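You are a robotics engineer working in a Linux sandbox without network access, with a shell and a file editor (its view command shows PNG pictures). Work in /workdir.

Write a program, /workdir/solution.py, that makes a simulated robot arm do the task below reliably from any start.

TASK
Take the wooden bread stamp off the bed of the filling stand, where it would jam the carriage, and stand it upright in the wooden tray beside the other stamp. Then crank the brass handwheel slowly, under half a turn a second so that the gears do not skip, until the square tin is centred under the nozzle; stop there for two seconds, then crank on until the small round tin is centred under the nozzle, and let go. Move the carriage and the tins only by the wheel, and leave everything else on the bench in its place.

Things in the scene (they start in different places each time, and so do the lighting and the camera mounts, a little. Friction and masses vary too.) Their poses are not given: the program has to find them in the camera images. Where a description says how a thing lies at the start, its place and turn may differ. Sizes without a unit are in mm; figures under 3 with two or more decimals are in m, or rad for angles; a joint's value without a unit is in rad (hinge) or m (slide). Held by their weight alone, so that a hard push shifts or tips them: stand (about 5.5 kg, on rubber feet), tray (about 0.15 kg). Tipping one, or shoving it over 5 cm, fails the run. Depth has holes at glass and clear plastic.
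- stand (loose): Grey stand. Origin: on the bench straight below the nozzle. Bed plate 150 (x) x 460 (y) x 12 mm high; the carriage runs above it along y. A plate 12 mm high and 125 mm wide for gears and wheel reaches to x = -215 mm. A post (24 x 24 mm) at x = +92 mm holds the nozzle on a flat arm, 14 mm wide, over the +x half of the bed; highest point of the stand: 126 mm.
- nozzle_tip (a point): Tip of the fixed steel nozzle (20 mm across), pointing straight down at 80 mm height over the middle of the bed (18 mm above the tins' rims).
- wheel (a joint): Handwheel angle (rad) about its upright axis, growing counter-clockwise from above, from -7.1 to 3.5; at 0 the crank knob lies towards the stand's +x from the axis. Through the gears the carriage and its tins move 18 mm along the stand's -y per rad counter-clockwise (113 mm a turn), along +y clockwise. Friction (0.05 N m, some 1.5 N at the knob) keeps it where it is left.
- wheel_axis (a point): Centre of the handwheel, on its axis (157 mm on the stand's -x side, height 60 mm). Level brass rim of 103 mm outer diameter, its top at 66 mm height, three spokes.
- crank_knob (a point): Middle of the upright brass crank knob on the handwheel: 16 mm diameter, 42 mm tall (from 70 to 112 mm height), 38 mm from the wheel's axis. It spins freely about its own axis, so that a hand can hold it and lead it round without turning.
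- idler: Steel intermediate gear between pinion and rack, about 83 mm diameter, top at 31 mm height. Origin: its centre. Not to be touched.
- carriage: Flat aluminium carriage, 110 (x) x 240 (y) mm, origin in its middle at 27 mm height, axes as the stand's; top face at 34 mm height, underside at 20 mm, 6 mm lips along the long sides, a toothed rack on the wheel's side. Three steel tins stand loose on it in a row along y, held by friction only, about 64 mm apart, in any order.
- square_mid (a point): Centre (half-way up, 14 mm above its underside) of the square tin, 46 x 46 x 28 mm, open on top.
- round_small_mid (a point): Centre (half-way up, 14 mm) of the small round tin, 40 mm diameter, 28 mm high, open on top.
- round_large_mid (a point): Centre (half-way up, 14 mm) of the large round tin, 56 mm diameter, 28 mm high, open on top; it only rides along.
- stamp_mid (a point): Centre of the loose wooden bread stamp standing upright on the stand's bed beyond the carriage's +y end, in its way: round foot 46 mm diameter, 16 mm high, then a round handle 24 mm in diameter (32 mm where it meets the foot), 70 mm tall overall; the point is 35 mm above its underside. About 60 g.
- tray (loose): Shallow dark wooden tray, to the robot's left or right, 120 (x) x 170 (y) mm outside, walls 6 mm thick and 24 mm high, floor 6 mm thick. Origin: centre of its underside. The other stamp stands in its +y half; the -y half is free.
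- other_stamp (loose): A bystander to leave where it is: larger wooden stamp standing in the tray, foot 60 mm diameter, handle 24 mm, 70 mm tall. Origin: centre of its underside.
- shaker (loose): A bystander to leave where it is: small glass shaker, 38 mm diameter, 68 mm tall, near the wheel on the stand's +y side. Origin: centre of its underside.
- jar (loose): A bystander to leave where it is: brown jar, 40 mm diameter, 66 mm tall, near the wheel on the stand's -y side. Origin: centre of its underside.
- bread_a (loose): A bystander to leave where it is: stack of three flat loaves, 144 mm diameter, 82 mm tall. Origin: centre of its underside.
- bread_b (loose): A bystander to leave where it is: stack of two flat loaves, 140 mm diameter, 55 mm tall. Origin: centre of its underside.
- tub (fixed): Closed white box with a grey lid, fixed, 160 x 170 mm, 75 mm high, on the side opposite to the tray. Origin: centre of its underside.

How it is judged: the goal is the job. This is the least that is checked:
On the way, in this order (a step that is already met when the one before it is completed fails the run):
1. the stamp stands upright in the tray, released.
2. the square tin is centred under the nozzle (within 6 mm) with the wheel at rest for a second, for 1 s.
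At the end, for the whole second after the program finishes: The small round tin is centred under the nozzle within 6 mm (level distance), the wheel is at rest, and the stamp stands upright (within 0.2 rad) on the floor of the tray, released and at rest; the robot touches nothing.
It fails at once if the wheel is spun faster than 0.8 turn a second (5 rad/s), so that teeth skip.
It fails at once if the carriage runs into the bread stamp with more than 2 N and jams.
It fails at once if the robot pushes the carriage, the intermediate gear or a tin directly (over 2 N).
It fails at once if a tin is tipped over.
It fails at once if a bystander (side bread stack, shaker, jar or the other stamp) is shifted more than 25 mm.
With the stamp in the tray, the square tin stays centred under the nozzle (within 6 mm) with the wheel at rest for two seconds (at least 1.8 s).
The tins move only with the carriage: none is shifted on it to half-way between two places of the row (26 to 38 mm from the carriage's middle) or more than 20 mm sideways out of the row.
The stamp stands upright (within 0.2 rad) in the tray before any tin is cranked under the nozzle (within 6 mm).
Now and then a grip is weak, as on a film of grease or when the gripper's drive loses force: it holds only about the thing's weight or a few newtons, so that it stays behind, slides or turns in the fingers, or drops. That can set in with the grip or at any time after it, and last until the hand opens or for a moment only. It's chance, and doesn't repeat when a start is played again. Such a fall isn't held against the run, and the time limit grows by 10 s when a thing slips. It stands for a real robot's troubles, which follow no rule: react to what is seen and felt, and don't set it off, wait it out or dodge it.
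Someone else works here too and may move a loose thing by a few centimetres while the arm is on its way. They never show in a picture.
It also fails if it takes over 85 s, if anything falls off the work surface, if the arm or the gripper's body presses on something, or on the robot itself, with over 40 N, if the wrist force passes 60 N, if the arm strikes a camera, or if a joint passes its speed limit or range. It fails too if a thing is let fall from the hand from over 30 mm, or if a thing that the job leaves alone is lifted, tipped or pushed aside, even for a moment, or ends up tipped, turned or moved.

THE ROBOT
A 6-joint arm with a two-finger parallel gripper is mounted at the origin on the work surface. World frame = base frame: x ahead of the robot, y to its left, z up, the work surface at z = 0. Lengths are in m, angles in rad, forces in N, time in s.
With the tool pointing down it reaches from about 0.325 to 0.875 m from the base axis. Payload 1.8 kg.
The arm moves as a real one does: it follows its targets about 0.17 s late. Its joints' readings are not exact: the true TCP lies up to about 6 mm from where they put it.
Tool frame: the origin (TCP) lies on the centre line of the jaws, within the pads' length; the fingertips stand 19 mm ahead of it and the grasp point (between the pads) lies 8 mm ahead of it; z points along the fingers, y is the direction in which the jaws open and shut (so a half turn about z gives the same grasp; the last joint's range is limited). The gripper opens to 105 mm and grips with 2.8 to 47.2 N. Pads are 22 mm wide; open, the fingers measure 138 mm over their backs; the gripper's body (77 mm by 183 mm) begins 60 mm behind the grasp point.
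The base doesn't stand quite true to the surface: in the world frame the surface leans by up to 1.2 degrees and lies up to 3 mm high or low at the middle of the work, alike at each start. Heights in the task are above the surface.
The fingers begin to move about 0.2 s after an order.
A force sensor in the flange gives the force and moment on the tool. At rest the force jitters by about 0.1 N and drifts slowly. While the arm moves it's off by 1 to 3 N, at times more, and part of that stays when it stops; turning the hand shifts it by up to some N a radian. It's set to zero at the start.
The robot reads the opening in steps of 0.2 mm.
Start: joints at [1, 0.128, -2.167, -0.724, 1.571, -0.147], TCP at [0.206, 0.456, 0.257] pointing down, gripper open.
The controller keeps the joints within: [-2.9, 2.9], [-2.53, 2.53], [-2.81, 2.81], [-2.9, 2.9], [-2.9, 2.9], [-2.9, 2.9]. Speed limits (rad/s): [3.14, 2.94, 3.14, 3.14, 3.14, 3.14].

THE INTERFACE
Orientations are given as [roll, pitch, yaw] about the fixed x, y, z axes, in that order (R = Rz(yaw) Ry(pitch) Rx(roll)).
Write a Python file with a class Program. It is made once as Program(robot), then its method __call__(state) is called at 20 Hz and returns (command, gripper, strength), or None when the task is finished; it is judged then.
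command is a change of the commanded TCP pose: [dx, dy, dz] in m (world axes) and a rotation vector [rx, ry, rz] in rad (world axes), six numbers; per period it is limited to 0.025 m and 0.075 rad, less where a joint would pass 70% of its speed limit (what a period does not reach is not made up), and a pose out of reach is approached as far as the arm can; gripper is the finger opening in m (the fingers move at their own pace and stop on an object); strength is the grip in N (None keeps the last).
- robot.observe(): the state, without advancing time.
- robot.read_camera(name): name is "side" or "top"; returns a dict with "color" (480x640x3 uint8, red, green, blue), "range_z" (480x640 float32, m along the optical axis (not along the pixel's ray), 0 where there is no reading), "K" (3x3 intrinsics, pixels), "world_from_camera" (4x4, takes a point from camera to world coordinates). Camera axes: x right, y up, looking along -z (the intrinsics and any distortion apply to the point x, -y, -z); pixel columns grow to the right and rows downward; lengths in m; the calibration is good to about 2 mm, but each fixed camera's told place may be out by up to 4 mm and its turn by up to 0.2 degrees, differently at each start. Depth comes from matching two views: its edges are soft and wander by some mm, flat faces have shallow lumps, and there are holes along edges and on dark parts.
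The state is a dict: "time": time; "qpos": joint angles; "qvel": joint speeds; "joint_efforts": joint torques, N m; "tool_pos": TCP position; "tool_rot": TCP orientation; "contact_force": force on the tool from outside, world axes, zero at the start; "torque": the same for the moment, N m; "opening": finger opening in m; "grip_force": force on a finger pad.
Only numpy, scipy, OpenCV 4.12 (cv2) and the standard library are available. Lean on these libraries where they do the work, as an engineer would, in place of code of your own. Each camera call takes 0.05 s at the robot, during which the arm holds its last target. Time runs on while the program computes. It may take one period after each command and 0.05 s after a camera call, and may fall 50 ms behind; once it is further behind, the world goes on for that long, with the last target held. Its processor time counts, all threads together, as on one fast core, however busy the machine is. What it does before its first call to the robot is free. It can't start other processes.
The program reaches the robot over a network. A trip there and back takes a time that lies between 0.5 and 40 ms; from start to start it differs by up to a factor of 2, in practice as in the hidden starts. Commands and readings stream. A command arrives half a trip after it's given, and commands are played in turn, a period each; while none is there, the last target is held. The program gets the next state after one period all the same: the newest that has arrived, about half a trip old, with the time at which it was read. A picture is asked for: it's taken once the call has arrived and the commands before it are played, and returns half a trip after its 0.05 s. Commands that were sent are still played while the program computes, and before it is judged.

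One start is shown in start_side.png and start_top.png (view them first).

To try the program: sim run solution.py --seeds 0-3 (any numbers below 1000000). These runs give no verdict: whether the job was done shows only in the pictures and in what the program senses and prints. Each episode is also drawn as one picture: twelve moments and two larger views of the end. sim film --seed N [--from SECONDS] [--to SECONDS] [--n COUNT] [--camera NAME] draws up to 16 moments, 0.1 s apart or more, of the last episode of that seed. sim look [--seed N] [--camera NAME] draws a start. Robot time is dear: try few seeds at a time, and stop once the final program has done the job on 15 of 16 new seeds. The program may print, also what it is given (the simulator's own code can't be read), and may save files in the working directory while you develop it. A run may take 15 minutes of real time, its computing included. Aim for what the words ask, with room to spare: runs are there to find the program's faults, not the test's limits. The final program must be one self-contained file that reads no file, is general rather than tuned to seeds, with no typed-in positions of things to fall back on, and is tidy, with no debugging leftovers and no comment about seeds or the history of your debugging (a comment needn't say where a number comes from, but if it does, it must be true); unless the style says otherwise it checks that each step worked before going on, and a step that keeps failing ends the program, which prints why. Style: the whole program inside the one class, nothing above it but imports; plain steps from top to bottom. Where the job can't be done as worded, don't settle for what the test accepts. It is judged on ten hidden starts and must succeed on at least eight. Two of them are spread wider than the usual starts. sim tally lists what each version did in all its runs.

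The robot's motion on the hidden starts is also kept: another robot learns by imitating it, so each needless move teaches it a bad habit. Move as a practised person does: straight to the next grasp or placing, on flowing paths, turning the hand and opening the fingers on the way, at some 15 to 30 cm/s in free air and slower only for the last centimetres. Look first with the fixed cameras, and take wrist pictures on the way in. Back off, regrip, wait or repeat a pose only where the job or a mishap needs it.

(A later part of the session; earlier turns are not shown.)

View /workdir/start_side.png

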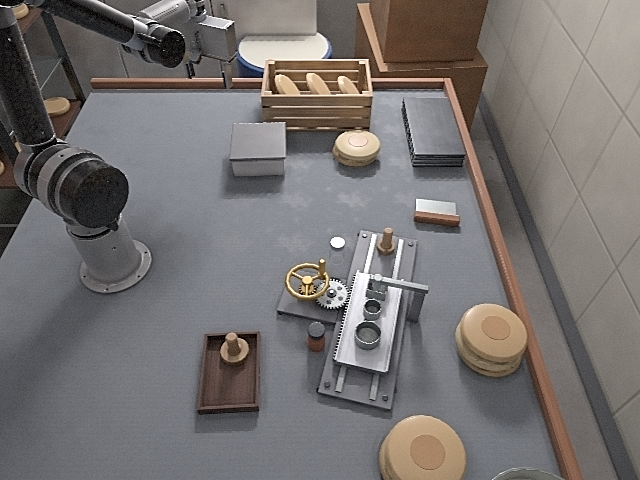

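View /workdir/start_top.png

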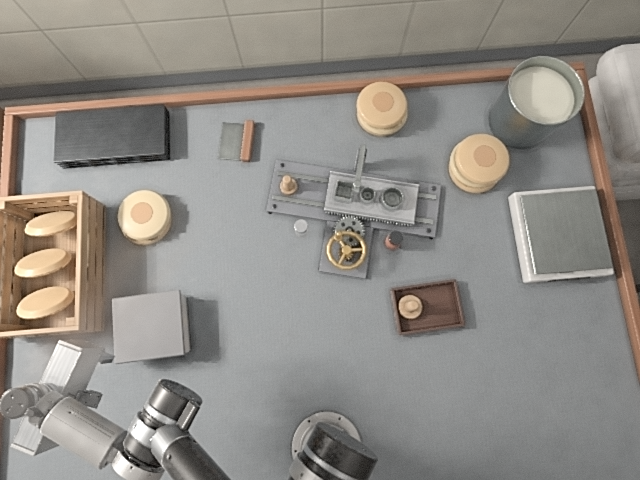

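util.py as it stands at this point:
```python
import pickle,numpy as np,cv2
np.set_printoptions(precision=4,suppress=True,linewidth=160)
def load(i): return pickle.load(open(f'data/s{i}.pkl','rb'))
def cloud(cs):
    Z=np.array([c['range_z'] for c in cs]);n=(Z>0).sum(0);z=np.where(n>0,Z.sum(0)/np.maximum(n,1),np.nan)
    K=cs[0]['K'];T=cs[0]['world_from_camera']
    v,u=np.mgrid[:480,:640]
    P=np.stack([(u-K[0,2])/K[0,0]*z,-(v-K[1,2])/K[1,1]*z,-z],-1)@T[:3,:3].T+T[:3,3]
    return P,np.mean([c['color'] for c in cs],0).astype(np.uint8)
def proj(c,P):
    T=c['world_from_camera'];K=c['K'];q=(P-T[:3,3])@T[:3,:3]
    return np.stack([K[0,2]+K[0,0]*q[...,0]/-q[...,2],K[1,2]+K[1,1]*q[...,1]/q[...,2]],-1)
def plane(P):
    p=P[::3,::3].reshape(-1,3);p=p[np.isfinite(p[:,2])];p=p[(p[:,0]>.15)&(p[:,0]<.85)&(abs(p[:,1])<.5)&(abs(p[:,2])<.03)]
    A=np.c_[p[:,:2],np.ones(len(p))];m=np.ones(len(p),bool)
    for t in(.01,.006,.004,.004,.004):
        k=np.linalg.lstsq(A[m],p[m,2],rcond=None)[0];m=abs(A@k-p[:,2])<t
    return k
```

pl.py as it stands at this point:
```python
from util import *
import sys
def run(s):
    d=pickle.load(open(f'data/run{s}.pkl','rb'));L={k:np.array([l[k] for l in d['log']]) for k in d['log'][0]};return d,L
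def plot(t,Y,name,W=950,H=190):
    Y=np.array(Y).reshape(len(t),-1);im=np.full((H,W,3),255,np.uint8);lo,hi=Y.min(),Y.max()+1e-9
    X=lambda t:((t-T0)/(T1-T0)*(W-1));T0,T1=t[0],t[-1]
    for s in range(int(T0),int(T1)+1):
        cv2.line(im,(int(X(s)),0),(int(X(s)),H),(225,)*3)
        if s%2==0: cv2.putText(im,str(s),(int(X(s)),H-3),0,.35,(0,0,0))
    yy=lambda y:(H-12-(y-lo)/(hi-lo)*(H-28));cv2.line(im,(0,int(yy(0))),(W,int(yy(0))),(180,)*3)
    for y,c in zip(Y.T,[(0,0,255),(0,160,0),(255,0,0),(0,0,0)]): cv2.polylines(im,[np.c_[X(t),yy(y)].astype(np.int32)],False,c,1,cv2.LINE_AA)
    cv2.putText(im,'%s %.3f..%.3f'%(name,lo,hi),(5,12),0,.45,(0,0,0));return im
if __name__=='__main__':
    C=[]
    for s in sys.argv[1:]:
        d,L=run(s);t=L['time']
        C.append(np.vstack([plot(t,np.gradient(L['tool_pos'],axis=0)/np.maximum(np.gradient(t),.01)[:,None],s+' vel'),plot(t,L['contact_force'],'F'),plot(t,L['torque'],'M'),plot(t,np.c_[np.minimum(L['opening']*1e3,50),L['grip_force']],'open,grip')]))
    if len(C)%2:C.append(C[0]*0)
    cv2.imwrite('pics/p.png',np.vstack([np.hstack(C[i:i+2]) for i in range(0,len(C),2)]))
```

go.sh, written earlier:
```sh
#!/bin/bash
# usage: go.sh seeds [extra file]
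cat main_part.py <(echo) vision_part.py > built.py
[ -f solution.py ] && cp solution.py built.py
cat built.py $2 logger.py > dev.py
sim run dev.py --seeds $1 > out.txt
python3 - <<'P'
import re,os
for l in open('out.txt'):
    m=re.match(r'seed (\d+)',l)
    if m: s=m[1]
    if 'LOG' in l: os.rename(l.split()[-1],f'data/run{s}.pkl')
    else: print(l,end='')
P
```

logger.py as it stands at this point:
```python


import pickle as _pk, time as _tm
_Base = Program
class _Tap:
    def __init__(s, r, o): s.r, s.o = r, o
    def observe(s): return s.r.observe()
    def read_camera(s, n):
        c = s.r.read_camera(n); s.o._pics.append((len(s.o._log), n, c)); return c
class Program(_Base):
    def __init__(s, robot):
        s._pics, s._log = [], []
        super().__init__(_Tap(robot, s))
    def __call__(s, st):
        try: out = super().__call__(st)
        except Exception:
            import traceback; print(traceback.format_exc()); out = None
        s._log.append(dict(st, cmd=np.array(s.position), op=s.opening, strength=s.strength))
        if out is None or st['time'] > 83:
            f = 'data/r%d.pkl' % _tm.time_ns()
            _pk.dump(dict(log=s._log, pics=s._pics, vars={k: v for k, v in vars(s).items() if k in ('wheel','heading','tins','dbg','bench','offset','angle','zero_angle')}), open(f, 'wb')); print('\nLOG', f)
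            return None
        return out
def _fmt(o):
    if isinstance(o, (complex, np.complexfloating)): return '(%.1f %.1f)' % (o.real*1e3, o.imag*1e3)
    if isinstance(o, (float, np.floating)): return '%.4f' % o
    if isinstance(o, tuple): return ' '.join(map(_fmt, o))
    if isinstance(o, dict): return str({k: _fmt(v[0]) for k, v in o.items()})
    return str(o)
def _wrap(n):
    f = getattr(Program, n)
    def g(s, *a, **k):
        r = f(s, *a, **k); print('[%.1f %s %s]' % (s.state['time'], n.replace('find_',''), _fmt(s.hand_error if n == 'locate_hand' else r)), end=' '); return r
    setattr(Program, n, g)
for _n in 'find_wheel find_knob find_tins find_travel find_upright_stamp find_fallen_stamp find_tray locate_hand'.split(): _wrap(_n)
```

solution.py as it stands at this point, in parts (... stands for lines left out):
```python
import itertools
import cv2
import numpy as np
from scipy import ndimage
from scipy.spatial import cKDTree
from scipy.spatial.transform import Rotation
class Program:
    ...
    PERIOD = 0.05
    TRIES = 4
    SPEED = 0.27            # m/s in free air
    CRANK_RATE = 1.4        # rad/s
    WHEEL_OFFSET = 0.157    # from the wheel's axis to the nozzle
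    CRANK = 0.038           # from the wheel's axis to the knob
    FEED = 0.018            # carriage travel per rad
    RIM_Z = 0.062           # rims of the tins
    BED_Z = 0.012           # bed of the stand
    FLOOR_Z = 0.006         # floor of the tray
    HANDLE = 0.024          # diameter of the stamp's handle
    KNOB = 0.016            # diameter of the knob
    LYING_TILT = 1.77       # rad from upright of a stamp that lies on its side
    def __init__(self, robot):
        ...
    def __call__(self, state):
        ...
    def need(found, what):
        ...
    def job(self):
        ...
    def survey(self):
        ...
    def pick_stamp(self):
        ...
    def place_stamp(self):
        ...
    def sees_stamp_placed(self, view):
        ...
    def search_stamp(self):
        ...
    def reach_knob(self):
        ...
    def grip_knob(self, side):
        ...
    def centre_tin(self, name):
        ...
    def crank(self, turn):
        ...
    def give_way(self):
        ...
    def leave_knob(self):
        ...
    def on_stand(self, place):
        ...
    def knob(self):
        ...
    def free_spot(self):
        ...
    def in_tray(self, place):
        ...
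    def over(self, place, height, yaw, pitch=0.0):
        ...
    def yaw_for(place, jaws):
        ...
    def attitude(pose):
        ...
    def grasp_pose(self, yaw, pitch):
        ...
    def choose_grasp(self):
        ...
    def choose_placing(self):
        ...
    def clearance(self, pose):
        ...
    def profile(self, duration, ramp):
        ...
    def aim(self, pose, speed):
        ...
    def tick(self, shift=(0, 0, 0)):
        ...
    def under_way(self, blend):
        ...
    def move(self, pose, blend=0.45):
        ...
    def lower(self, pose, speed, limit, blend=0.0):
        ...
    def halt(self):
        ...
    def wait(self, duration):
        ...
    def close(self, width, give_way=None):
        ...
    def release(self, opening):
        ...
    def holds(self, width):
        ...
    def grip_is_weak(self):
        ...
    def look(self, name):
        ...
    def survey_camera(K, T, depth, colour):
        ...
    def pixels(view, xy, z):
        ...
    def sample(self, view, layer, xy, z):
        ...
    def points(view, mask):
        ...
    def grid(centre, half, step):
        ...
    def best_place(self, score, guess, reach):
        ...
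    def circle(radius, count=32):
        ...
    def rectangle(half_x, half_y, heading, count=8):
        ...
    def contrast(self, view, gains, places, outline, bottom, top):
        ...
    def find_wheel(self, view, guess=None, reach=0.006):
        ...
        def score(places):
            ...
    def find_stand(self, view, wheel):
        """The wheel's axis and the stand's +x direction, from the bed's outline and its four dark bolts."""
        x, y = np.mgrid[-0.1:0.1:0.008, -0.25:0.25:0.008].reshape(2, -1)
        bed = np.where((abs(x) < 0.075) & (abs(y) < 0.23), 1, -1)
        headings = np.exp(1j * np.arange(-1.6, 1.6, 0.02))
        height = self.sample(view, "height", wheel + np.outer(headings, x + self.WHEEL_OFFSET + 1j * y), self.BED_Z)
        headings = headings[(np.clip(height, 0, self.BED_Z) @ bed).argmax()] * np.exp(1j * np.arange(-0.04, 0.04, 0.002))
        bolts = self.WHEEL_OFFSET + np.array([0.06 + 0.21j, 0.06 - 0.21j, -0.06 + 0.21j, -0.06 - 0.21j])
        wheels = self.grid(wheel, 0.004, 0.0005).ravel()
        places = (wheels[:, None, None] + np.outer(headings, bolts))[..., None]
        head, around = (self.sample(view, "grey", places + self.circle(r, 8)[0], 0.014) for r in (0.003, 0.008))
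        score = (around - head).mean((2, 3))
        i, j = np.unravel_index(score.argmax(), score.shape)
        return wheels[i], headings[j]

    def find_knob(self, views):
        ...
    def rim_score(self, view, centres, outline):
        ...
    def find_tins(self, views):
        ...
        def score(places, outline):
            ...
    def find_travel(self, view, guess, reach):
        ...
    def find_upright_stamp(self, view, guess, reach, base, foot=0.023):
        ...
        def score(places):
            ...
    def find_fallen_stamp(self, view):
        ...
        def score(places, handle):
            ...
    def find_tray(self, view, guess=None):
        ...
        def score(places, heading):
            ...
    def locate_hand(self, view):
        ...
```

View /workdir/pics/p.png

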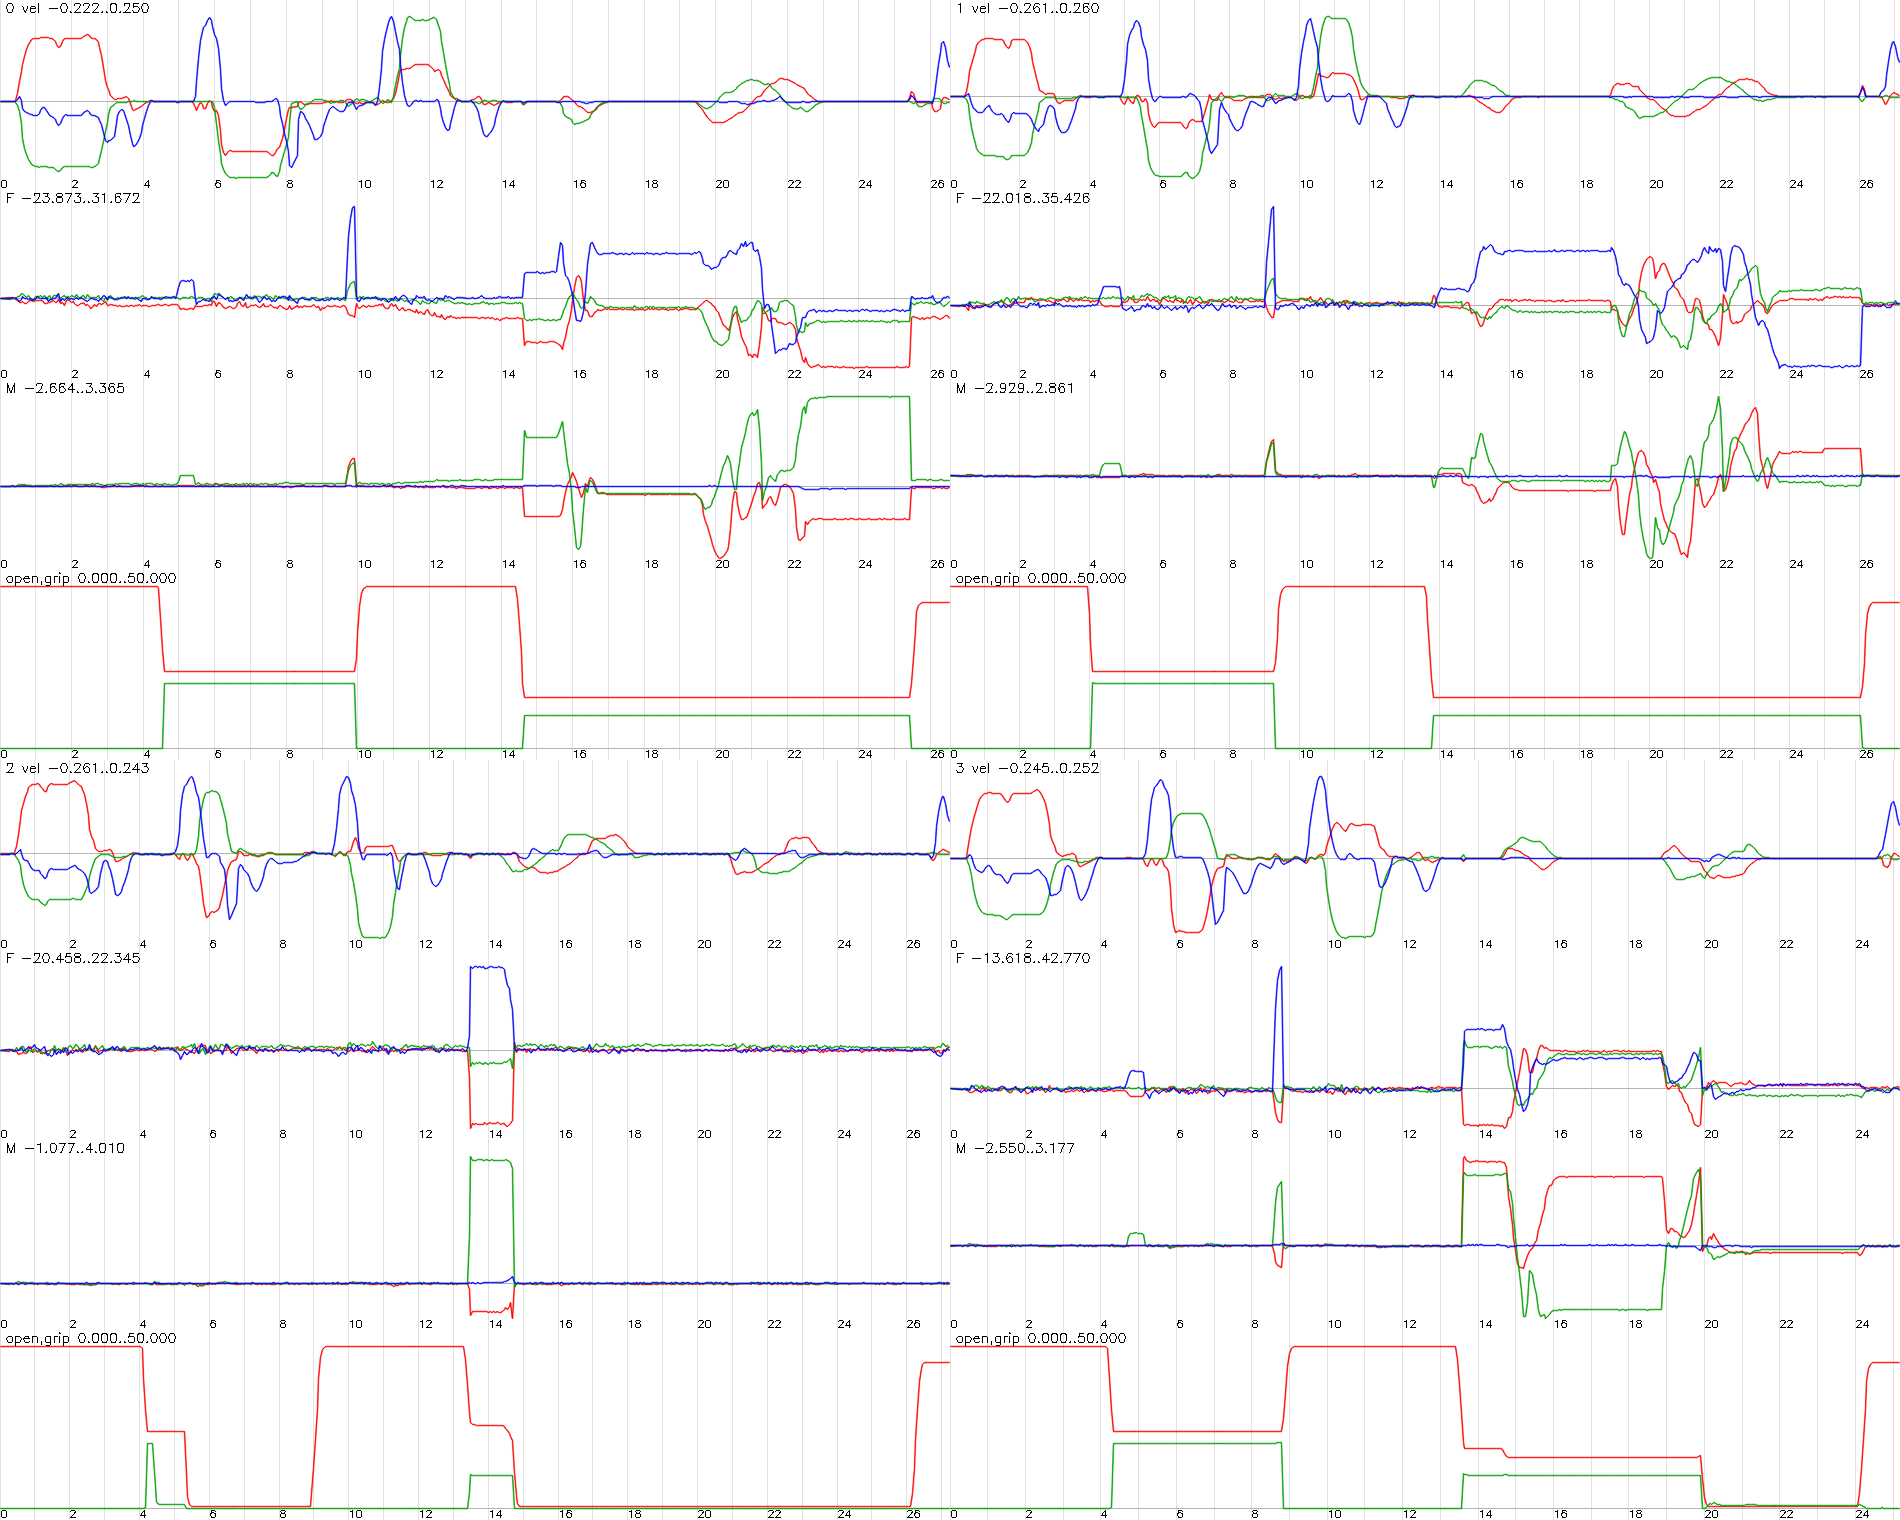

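```bash
cd /workdir; cat > ed.py <<'E'
s=open('solution.py').read()
def R(a,b):
    global s
    assert s.count(a)==1,(s.count(a),a)
    s=s.replace(a,b);open('solution.py','w').write(s)
E
python3 - <<'E'
from ed import *
R('''        places = (wheels[:, None, None] + np.outer(headings, bolts))[..., None]
        head, around = (self.sample(view, "grey", places + self.circle(r, 8)[0], 0.014) for r in (0.003, 0.008))
        score = (around - head).mean((2, 3))''','''        rings = (np.outer(headings, bolts[:, None] + self.circle(r, 8)[0]) for r in (0.003, 0.008))
        head, around = (self.sample(view, "grey", wheels[:, None, None] + ring, 0.014) for ring in rings)
        score = (around - head).mean(-1)''')
E
sed -i 's/np.array(s.position)/np.array(s.pose[:3])/' logger.py
cat > t4.py <<'E'
from util import *
import solution,time
class R:
    def read_camera(s,n): return d[n][0]
    def observe(s): return d['state']
for i in range(8):
    d=load(i);p=solution.Program(R());t=time.process_time();p(d['state']);t=time.process_time()-t
    print(i,round(t,2),np.round([p.angle,p.travel_zero,*[v[0] for v in p.tins.values()]],4),np.round(p.other_stamp,3))
    for _ in range(90):p(d['state'])
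E
OMP_NUM_THREADS=1 python3 t4.py && ./go.sh 0-3 && python3 pl.py 0 1 2 3
```

View /workdir/pics/p.png

```text
0 0.21 [ 0.6034 -0.001  -0.028  -0.113   0.0345] (-0.002+0.038j)
1 0.2 [-0.4016 -0.001   0.03   -0.093  -0.0295] (-0.008+0.038j)
2 0.19 [ 0.2034  0.     -0.098  -0.031   0.032 ] (0.015+0.048j)
3 0.19 [-0.8366 -0.0005  0.035  -0.033  -0.096 ] (-0.009+0.05j)
4 0.21 [ 0.2334 -0.0015 -0.092   0.0375 -0.0275] (0.01+0.05j)
5 0.21 [-0.9216 -0.003  -0.096   0.039  -0.0325] (-0.014+0.043j)
6 0.21 [ 0.9634 -0.0015 -0.096   0.0365 -0.035 ] (-0.011+0.042j)
7 0.21 [-0.4466 -0.0005 -0.1    -0.034   0.0335] (-0.012+0.041j)
seed 0: ran (24.67 s, 0.15 s of it while the program computed)
  peaks (forces smoothed over 0.04 s; joint_speed as a share of its limit): {'wrist_N': 30.43, 'joint_speed': 0.23}
  printed:
    [0.0 wheel (451.0 -103.0)] [0.0 wheel (446.5 -105.0)] [0.0 knob 0.6034] [0.0 tins {'square': '-0.0275', 'small': '-0.1130', 'large': '0.0345'}] [0.0 travel -0.0005] [0.0 tray (347.5 -363.5) (996.8 -79.9)] [0.0 upright_stamp (348.5 -326.0)] [0.0 upright_stamp (625.5 18.2)] [2.9 locate_hand (-2.6 3.5)] [2.9 upright_stamp (623.5 19.7)] [7.3 tray (348.0 -360.0) (996.8 -79.9)] [10.9 upright_stamp (346.6 -394.9)] [10.9 locate_hand (-0.9 -8.1)] [10.9 wheel (448.8 -103.3)] [10.9 knob 0.5884] [14.8 travel 0.0270] [21.2 travel 0.1150] [22.2 travel 0.1135] 
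seed 1: ran (23.69 s, 0.13 s of it while the program computed)
  peaks (forces smoothed over 0.04 s; joint_speed as a share of its limit): {'wrist_N': 37.64, 'joint_speed': 0.29}
  printed:
    [0.0 wheel (424.0 -45.0)] [0.0 wheel (427.5 -52.5)] [0.0 knob -0.4016] [0.0 tins {'square': '0.0310', 'small': '-0.0930', 'large': '-0.0295'}] [0.0 travel -0.0015] [0.0 tray (381.5 -301.0) (992.0 126.0)] [0.0 upright_stamp (369.0 -264.0)] [0.0 upright_stamp (536.1 114.0)] [2.4 locate_hand (-6.1 6.4)] [2.4 upright_stamp (533.1 112.0)] [6.6 tray (378.0 -301.0) (990.7 135.9)] [10.3 upright_stamp (388.4 -336.2)] [10.3 locate_hand (-5.2 -5.0)] [10.3 wheel (424.8 -49.0)] [10.3 knob -0.3066] [14.4 travel -0.0325] [22.3 travel None] Stopped: cannot find the tins.
    
seed 2: ran (26.87 s, 0.13 s of it while the program computed)
  peaks (forces smoothed over 0.04 s; joint_speed as a share of its limit): {'wrist_N': 39.2, 'joint_speed': 0.24}
  printed:
    [0.0 wheel (473.5 8.0)] [0.0 wheel (471.0 10.0)] [0.0 knob 0.2034] [0.0 tins {'square': '-0.0980', 'small': '-0.0310', 'large': '0.0320'}] [0.0 travel 0.0000] [0.0 tray (475.5 353.0) (969.8 243.9)] [0.0 upright_stamp (478.5 403.0)] [0.0 upright_stamp (626.0 177.3)] [2.5 locate_hand (-2.1 4.8)] [2.5 upright_stamp (623.5 175.8)] [5.5 tray (478.5 343.5) (964.7 263.2)] [9.1 upright_stamp None] [9.1 upright_stamp (498.0 312.3)] [9.1 locate_hand (0.6 11.7)] [9.1 wheel (472.8 8.7)] [9.1 knob 0.1834] [11.5 locate_hand (1.5 0.2)] [11.5 wheel (472.8 9.2)] [11.5 knob 0.5884] [11.5 travel -0.0080] [18.7 travel 0.0995] [24.4 travel 0.0325] 
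seed 3: ran (27.03 s, 0.14 s of it while the program computed)
  peaks (forces smoothed over 0.04 s; joint_speed as a share of its limit): {'wrist_N': 37.32, 'joint_speed': 0.33}
  printed:
    [0.0 wheel (469.5 -71.5)] [0.0 wheel (468.5 -68.5)] [0.0 knob -0.8366] [0.0 tins {'square': '0.0350', 'small': '-0.0330', 'large': '-0.0960'}] [0.0 travel -0.0010] [0.0 tray (350.0 277.5) (998.2 60.0)] [0.0 upright_stamp (338.5 326.5)] [0.0 upright_stamp (606.6 99.1)] [2.6 locate_hand (-5.0 0.9)] [2.6 upright_stamp (606.6 97.1)] [6.0 tray (350.5 278.5) (998.2 60.0)] [9.8 upright_stamp None] [9.8 upright_stamp (362.2 249.1)] [9.8 locate_hand (-1.3 9.4)] [9.8 wheel (468.0 -69.2)] [9.8 knob -0.8466] [13.7 locate_hand (2.4 -2.2)] [13.7 wheel (469.5 -69.2)] [13.7 knob -0.5766] [13.7 travel -0.0055] [17.8 travel -0.0340] [18.8 travel -0.0365] [24.6 travel 0.0310] 
seed 0 drawn, picture: /workdir/pics/film_20_0.png
seed 1 drawn, picture: /workdir/pics/film_20_1.png
seed 2 drawn, picture: /workdir/pics/film_20_2.png
seed 3 drawn, picture: /workdir/pics/film_20_3.png
4 run
```

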